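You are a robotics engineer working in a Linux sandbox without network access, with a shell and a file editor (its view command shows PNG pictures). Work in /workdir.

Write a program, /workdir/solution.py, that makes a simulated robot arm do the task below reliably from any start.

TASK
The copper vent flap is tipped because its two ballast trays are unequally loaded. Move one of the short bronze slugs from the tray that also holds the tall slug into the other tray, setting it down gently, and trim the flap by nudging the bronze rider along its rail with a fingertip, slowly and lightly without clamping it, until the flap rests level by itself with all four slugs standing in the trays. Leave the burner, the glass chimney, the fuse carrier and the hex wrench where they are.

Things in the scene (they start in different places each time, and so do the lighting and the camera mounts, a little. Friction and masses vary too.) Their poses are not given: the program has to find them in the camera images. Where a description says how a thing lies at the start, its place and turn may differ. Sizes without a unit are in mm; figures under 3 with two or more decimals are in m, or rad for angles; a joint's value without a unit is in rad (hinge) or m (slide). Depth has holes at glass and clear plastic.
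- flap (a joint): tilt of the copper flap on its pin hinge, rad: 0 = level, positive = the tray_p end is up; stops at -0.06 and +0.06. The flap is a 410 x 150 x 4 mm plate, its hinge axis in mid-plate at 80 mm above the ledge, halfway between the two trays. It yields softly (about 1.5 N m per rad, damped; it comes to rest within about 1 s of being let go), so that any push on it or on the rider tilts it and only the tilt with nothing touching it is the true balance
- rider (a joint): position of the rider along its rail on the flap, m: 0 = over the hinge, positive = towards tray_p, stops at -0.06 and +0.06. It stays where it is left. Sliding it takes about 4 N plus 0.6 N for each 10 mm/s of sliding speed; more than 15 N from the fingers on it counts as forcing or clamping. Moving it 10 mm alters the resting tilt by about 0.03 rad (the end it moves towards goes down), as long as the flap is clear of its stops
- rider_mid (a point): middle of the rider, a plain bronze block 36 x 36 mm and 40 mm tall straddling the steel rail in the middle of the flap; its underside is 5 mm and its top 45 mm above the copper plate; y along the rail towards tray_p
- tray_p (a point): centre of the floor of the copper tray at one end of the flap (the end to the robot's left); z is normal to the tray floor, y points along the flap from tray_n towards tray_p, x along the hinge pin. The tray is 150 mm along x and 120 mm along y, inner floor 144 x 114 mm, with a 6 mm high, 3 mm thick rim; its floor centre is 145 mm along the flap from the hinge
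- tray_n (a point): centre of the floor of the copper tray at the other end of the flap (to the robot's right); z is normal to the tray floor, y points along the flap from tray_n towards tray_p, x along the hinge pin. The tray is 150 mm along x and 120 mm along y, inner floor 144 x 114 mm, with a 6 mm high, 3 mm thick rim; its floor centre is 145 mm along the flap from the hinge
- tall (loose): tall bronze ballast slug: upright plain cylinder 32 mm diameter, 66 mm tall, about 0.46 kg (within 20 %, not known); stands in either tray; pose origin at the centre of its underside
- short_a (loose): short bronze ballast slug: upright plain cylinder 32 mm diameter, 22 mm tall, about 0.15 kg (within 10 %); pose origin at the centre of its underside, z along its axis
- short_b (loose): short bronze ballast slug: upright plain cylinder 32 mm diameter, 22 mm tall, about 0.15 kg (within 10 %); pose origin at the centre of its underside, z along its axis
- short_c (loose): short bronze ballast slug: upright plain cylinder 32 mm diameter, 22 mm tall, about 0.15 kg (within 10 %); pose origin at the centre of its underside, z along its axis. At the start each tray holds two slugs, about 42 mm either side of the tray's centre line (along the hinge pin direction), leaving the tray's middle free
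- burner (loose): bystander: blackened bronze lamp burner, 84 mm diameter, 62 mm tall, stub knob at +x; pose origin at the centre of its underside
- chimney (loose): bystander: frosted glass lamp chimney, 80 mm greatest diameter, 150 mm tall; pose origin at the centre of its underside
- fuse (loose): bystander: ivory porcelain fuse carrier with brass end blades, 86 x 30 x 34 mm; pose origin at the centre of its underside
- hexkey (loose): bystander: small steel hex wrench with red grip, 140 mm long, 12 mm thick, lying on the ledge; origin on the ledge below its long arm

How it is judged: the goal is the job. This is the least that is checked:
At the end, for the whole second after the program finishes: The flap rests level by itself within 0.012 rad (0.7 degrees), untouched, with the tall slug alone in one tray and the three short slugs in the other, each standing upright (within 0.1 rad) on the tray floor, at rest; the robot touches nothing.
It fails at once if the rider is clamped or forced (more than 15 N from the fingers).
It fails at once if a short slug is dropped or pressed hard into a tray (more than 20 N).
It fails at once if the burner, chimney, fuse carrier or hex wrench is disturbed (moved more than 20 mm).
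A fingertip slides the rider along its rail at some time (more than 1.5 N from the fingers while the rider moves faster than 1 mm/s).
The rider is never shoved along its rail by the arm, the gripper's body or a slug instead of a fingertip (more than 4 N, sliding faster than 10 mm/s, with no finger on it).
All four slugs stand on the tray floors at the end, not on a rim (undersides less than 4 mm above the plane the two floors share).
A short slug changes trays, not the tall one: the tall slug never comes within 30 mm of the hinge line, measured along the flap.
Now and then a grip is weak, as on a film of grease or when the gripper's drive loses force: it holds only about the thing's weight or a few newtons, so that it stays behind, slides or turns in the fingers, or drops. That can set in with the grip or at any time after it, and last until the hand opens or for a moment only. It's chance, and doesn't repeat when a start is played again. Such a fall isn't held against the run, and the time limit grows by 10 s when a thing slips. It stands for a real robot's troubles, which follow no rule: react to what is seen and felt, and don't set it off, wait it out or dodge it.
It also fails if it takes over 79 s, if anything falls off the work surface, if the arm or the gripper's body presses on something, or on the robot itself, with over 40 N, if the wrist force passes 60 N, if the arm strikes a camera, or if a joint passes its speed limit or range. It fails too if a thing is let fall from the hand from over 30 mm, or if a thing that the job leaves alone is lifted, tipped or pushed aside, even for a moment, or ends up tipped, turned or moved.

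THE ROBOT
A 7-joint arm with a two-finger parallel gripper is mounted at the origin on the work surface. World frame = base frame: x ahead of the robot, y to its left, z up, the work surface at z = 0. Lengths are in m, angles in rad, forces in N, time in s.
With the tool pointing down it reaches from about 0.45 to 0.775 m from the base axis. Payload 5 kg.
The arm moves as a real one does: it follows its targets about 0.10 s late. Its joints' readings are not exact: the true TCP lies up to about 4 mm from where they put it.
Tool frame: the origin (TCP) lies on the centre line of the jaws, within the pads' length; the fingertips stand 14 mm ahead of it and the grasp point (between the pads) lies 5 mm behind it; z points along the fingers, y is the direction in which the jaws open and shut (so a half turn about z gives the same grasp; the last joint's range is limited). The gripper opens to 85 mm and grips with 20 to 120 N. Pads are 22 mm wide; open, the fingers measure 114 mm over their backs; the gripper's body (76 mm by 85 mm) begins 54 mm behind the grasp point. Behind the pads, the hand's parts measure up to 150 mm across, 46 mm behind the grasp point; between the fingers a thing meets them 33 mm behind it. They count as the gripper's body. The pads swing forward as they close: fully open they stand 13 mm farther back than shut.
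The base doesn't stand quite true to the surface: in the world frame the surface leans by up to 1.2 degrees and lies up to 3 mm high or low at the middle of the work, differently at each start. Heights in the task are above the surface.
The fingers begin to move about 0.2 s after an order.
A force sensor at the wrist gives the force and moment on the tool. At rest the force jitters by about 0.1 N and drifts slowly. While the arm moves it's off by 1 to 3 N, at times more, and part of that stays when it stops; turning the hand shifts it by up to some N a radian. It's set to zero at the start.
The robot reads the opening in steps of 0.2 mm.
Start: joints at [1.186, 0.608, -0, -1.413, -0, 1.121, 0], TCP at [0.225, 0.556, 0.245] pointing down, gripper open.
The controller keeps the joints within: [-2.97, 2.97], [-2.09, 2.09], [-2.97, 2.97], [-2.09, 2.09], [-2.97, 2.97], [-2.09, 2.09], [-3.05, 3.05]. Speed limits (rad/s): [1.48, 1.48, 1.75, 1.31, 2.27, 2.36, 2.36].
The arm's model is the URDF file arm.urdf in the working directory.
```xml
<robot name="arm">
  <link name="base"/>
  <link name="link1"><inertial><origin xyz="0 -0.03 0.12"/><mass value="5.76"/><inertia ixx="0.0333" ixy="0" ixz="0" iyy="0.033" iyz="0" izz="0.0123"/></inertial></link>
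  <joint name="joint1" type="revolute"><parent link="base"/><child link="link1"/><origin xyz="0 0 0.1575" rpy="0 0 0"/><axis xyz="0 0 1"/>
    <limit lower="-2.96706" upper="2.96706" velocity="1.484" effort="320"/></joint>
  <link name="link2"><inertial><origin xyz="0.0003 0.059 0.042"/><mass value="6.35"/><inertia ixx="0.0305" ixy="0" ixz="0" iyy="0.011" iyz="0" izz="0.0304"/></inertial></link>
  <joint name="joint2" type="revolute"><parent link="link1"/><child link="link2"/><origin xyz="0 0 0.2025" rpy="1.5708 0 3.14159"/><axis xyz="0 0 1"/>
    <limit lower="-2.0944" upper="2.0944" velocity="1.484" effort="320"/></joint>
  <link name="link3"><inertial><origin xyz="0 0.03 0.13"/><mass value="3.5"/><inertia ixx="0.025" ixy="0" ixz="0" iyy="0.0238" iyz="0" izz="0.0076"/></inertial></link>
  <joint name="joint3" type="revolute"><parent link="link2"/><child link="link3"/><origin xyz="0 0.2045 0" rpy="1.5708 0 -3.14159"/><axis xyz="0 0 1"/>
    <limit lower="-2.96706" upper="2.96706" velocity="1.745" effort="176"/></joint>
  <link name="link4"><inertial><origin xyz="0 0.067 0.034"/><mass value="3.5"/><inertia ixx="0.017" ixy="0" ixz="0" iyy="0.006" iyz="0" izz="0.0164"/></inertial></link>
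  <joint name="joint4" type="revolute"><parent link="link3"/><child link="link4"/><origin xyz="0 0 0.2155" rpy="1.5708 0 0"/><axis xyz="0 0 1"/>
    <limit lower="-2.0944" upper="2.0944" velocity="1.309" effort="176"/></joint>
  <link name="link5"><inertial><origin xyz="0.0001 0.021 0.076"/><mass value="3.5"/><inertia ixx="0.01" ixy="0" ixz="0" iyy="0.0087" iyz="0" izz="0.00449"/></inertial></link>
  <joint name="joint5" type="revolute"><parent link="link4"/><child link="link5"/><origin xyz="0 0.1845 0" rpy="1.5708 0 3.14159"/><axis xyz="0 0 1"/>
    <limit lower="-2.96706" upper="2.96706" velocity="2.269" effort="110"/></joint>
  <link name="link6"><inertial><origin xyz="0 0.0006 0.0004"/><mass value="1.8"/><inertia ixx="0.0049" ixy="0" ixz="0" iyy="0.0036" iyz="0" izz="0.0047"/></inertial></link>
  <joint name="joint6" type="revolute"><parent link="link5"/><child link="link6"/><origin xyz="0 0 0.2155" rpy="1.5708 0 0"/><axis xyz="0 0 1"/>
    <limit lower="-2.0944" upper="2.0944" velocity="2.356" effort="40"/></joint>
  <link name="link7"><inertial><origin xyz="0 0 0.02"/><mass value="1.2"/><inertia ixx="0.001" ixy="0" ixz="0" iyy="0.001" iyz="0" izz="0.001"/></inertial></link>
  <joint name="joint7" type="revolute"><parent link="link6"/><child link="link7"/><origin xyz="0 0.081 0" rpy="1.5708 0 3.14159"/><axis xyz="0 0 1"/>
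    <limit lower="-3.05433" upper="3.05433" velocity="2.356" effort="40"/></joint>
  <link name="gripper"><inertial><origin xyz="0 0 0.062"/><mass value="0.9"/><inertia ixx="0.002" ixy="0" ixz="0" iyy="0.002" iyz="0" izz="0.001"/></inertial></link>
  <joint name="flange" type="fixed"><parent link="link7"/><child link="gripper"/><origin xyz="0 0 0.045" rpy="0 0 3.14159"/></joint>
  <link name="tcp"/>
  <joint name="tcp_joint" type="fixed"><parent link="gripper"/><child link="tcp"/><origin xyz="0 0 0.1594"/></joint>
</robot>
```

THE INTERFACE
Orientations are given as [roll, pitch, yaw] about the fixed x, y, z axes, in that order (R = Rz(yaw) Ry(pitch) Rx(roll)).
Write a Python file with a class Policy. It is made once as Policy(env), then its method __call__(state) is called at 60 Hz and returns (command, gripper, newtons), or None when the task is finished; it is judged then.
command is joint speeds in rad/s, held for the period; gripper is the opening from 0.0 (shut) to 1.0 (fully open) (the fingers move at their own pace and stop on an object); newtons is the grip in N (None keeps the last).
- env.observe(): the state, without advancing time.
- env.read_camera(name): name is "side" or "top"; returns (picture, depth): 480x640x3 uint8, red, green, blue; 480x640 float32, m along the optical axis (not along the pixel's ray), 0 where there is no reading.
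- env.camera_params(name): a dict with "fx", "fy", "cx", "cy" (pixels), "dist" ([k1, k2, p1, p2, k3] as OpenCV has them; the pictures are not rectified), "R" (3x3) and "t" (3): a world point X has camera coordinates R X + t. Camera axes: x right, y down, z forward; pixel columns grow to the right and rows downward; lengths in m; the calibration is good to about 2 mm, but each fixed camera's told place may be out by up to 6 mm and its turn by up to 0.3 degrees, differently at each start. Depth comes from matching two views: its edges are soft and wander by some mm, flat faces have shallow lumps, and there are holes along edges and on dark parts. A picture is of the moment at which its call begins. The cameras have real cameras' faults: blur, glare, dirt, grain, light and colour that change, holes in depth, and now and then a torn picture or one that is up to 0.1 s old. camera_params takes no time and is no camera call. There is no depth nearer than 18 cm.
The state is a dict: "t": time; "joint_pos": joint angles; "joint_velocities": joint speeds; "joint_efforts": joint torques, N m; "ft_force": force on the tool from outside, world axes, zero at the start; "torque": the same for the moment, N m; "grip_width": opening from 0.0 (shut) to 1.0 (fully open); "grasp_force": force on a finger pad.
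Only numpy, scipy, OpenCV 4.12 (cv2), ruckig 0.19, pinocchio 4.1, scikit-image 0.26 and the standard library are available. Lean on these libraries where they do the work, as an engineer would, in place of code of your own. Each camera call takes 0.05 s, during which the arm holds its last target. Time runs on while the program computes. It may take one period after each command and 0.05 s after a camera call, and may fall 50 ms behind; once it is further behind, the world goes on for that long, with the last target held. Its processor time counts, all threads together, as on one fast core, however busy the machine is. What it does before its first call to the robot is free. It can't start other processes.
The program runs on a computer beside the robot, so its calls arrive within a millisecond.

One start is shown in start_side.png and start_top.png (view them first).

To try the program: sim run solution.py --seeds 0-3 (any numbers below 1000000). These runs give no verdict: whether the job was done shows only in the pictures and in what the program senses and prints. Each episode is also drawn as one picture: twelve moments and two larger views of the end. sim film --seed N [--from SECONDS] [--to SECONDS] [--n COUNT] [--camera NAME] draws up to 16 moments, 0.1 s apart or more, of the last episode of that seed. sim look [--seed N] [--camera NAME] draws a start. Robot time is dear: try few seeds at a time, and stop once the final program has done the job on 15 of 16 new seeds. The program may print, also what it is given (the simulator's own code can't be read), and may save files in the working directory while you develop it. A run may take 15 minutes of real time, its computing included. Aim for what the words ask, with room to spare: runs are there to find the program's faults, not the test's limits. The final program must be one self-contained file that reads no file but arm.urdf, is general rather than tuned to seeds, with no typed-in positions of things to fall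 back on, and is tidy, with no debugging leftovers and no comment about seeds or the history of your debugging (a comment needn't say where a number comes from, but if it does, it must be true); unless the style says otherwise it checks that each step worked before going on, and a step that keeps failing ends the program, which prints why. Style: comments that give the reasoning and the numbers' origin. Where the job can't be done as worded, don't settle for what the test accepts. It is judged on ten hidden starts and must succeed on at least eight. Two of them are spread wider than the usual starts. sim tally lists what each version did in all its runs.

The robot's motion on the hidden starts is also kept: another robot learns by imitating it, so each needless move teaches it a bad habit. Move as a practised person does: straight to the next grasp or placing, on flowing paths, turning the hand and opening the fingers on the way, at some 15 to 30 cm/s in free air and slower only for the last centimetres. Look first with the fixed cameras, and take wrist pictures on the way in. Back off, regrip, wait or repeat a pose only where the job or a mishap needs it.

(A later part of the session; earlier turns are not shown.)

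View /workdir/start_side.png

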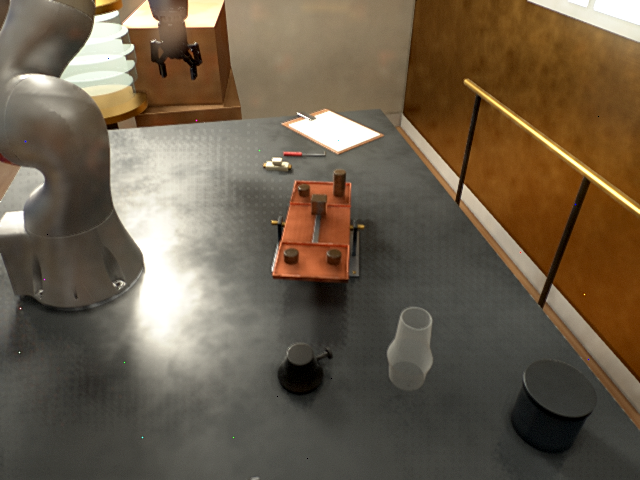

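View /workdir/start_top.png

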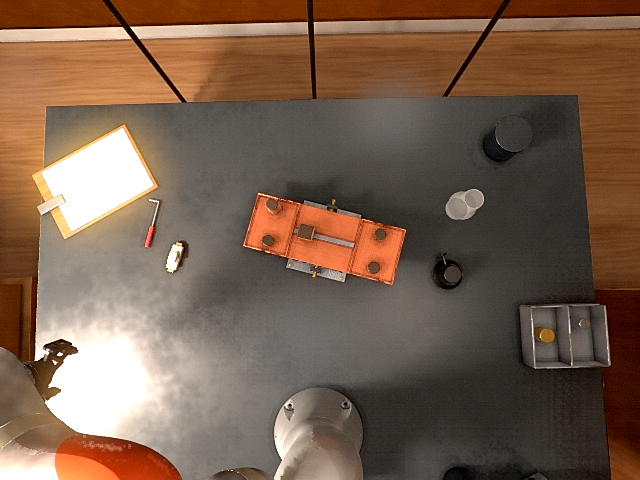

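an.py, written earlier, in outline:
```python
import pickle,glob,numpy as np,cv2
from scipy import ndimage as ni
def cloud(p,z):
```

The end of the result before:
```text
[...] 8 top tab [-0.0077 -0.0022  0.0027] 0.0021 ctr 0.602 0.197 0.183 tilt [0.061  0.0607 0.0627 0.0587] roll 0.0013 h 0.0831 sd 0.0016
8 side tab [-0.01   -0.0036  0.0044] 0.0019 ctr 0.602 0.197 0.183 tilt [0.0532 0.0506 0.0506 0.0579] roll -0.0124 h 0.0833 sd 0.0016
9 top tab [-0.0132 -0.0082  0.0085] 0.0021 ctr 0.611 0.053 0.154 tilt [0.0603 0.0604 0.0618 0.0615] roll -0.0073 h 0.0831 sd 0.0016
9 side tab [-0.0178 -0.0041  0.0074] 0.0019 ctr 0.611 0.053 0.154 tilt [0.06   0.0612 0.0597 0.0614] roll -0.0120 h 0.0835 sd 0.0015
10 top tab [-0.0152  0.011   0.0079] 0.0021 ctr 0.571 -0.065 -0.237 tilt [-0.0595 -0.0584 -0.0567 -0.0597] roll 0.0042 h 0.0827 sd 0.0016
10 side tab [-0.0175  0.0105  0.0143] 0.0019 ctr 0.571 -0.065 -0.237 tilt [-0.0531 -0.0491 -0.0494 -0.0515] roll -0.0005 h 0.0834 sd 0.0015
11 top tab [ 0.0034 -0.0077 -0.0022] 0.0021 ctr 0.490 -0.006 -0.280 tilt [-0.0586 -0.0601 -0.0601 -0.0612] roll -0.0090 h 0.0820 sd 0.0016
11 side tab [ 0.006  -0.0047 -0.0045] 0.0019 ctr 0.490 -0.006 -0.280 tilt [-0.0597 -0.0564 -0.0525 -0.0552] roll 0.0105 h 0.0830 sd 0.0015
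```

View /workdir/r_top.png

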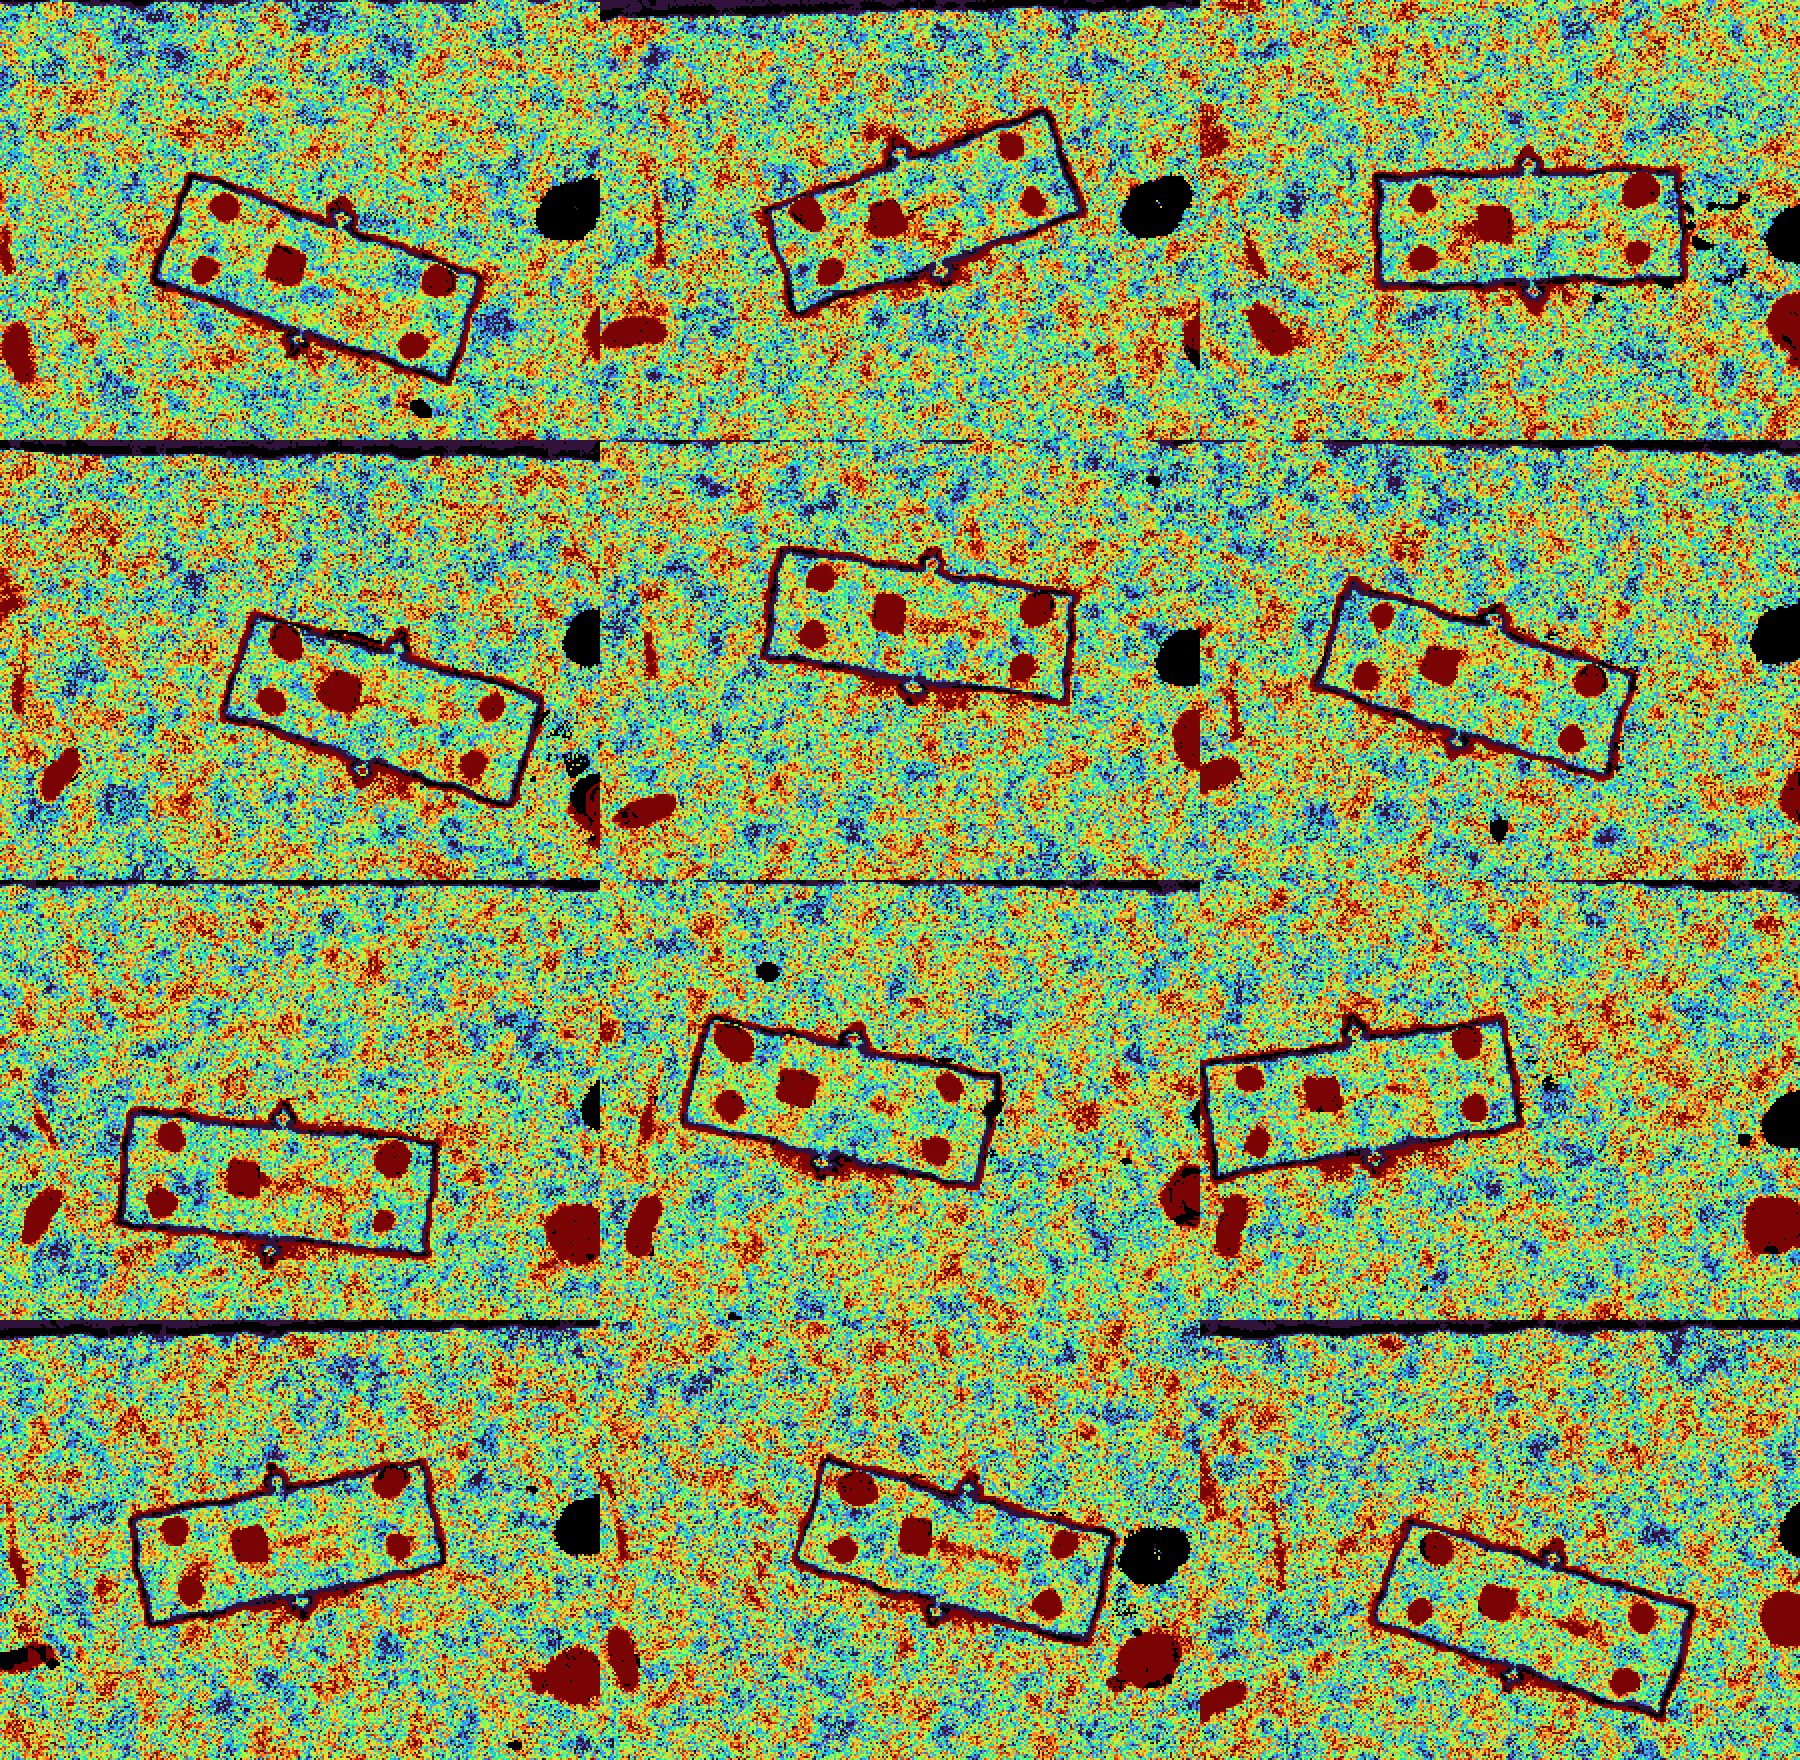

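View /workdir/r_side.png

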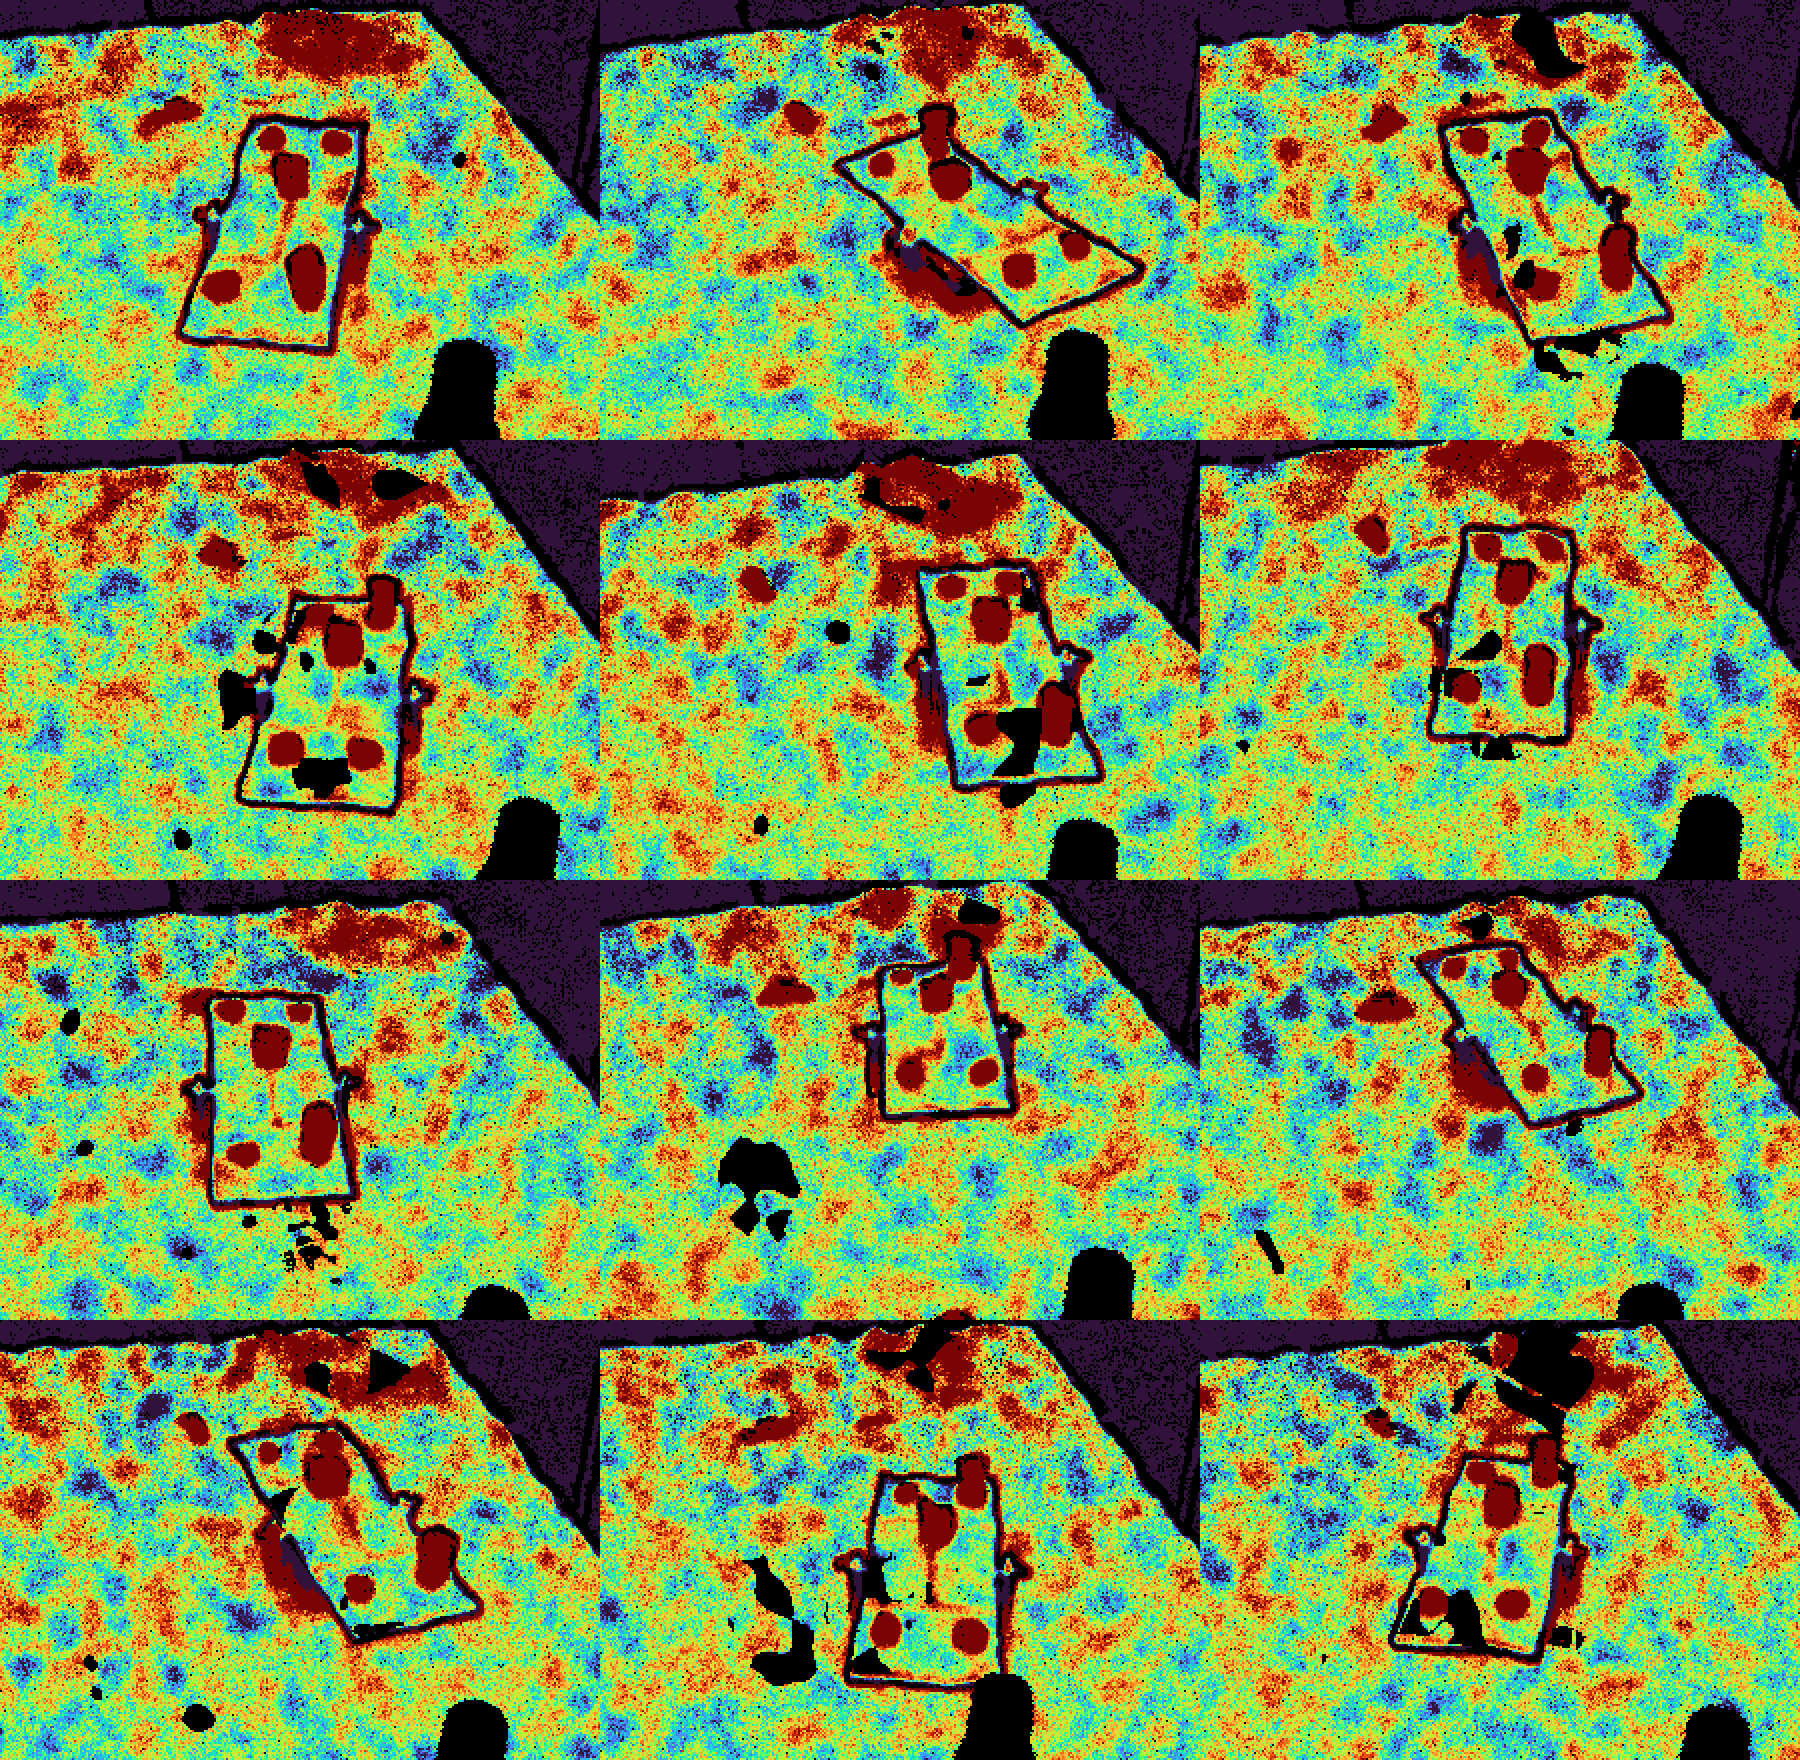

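```bash
cd /workdir; cat > an2.py <<'E'
from an import *
tiles=[]
for k,d in enumerate(D):
    out={}
    for n in('top','side'):
        p=d['par'][n]
        Z=np.array([z for _,z in d[n]]);cnt=(Z>0).sum(0);z=np.where(cnt>0,Z.sum(0)/np.maximum(cnt,1),0)
        X=cloud(p,z);C=-p['R'].T@p['t'];ray=cloud(p,np.ones_like(z))-C
        roi=(X[...,0]>.3)&(X[...,0]<.85)&(abs(X[...,1])<.45)
        c,s=plane(X[roi&(abs(X[...,2])<.03)])
        h=X[...,2]-X[...,0]*c[0]-X[...,1]*c[1]-c[2]
        m=roi&(h>.045)&(h<.18);m=ni.binary_opening(ni.binary_closing(m),iterations=1)
        l,_=ni.label(m);m=l==np.argmax(np.bincount(l.ravel())[1:])+1;m=ni.binary_fill_holes(m)
        f,_=plane(X[ni.binary_erosion(m,iterations=4)&np.isfinite(h)],(.02,.01,.006,.004,.003))
        nn=np.array([-f[0],-f[1],1]);Y=C+ray*((f[2]+.002-C@nn)/(ray@nn))[...,None]
        if n=='top':
            (cx,cy),(w,hh),a=cv2.minAreaRect(Y[ni.binary_opening(m,np.ones((15,15)))][:,:2].astype('f4'))
            a=np.radians(a if w<hh else a-90);a=(a+np.pi/2)%np.pi-np.pi/2
        E=Y[m&~ni.binary_erosion(m)][:,:2]
        from scipy.optimize import least_squares
        def res(q):
            ex=np.array([np.cos(q[2]),np.sin(q[2])]);ey=np.array([-ex[1],ex[0]])
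            return np.maximum(abs((E-q[:2])@ex)-q[3],abs((E-q[:2])@ey)-q[4])
        q=least_squares(res,[cx,cy,a,.075,.205],loss='cauchy',f_scale=.002).x
        ex=np.array([np.cos(q[2]),np.sin(q[2])]);ey=np.array([-ex[1],ex[0]])
        r=X[...,2]-X[...,0]*f[0]-X[...,1]*f[1]-f[2]
        u=(X[...,:2]-q[:2])@ex;v=(X[...,:2]-q[:2])@ey
        out[n]=np.r_[q,c@[.57,0,1]]
        if n=='top':
            l,N=ni.label(ni.binary_opening((r>.011)&(abs(u)<.08)&(abs(v)<.21)));ob=[]
            im=cv2.resize(np.mean([i for i,_ in d[n]],0).astype('u1')[...,::-1],None,fx=4,fy=4,interpolation=cv2.INTER_CUBIC)
            K=np.array([[p['fx'],0,p['cx']],[0,p['fy'],p['cy']],[0,0,1]])
            for i in range(1,N+1):
                b=l==i;pk=np.percentile(r[b],90);b2=b&(r>pk-.009)
                ob.append((round(u[b2].mean()*1e3),round(v[b2].mean()*1e3),round(pk*1e3),int(b.sum())))
                H=min((.022,.045,.066),key=lambda H:abs(H-pk))
                Yt=C+ray[b2]*((f[2]+H-C@nn)/(ray[b2]@nn))[...,None];P=Yt.mean(0)
                t=np.linspace(0,6.28,14);ring=P+.016*np.c_[np.cos(t),np.sin(t),0*t]
                px=cv2.projectPoints(ring,cv2.Rodrigues(p['R'])[0],p['t'],K,p['dist'])[0][:,0]
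                for w in px: cv2.circle(im,tuple(np.round((w+.5)*4-.5).astype(int)),1,(255,255,0),-1)
            j,i=np.array(np.nonzero(m)).mean(1).astype(int)*4
            tiles.append(im[j-220:j+220,i-340:i+340])
    print(k,out['top']*1e3,((out['side']-out['top'])*1e3).round(1),ob)
cv2.imwrite('z.png',np.vstack([np.hstack(tiles[i:i+3]) for i in range(0,12,3)]))
E
python3 an2.py
```

View /workdir/z.png

```text
0 [ 523.9716  -13.8345 -340.5307   73.7377  203.8919    2.9539] [-7.4 -7.2  0.9  0.7  1.8  0.6] [(45, 145, 22, 106), (-3, 44, 46, 277), (-40, 142, 23, 108), (42, -149, 64, 189), (-45, -144, 22, 105)]
1 [612.3095  -3.7747 315.8223  74.127  202.853    2.094 ] [  6.7 -11.8  -1.5   3.    4.3  -8. ] [(40, -141, 23, 99), (-41, -143, 22, 107), (40, 145, 65, 202), (0, 47, 45, 250), (-38, 144, 22, 110)]
2 [571.1355  -2.5202  58.1943  74.0082 204.1588   1.1363] [  2.7   6.4  -1.3   2.3   4.4 -10.2] [(37, -146, 67, 222), (39, 143, 24, 115), (0, 48, 46, 250), (-41, -141, 22, 88), (-42, 145, 22, 105)]
3 [ 540.9283  -76.7351 -298.2963   74.2558  204.0991   -3.2724] [-0.2 -4.1  8.6 -0.2  3.4  6. ] [(42, 145, 65, 223), (-1, 54, 43, 285), (-38, 144, 23, 112), (41, -141, 20, 87), (-38, -139, 23, 115)]
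4 [ 640.8452  -15.9294 -155.1457   74.1313  203.4984   -2.4102] [-1.6 -1.3 10.2  0.4  3.6  4.9] [(37, 141, 21, 100), (37, -149, 64, 207), (1, 43, 43, 241), (-38, 141, 21, 108), (-39, -143, 24, 101)]
5 [ 575.5449   46.7663 -282.8648   73.6505  201.9596    7.8447] [-2.3  2.9 -3.5 -0.5  5.9 -8.3] [(43, 144, 23, 84), (-2, 46, 45, 251), (-42, 140, 21, 95), (39, -150, 64, 171), (-40, -146, 22, 92)]
6 [493.7916  38.6836 -85.1004  74.1519 203.7092   0.9862] [ 4.7  5.3 -5.2  0.4  2.7 -1. ] [(44, 144, 23, 118), (44, -146, 66, 204), (0, 40, 45, 265), (-42, 146, 21, 130), (-38, -145, 21, 77)]
7 [ 591.8467  118.947  -195.5742   74.0939  203.9468    4.6312] [-2.7  0.3  4.2  0.1  1.5 -2.9] [(39, 147, 66, 246), (-2, 51, 44, 280), (45, -143, 22, 95), (-40, 142, 23, 121), (-42, -144, 22, 110)]
8 [600.7711 194.2495 197.7553  74.8586 203.8486  -1.6298] [ -2.9 -10.7   4.7   1.6   4.3   0.4] [(39, -152, 66, 198), (42, 138, 22, 108), (1, 44, 45, 260), (-43, -148, 23, 113), (-43, 140, 21, 100)]
9 [610.1643  35.6215 185.7933  74.0109 203.1609   0.8919] [-11.7  -1.    8.3   2.8   0.4  -3.7] [(45, -151, 67, 186), (43, 146, 22, 101), (-2, 48, 46, 243), (-39, -143, 21, 87), (-42, 141, 22, 93)]
10 [ 568.2466  -63.01   -248.1411   74.4786  204.4087   -0.769 ] [-1.5  4.4  3.5 -0.4  1.8  5.3] [(40, 145, 66, 240), (0, 53, 44, 241), (45, -141, 24, 113), (-41, 144, 23, 96), (-40, -139, 23, 111)]
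11 [ 492.5732   -6.9636 -326.9008   74.3738  203.027    -0.3909] [ 7.5  2.9 11.6  2.2  6.1 -0.8] [(40, 148, 64, 185), (-1, 48, 44, 222), (-43, 144, 19, 93), (41, -142, 23, 109), (-44, -146, 22, 112)]
```

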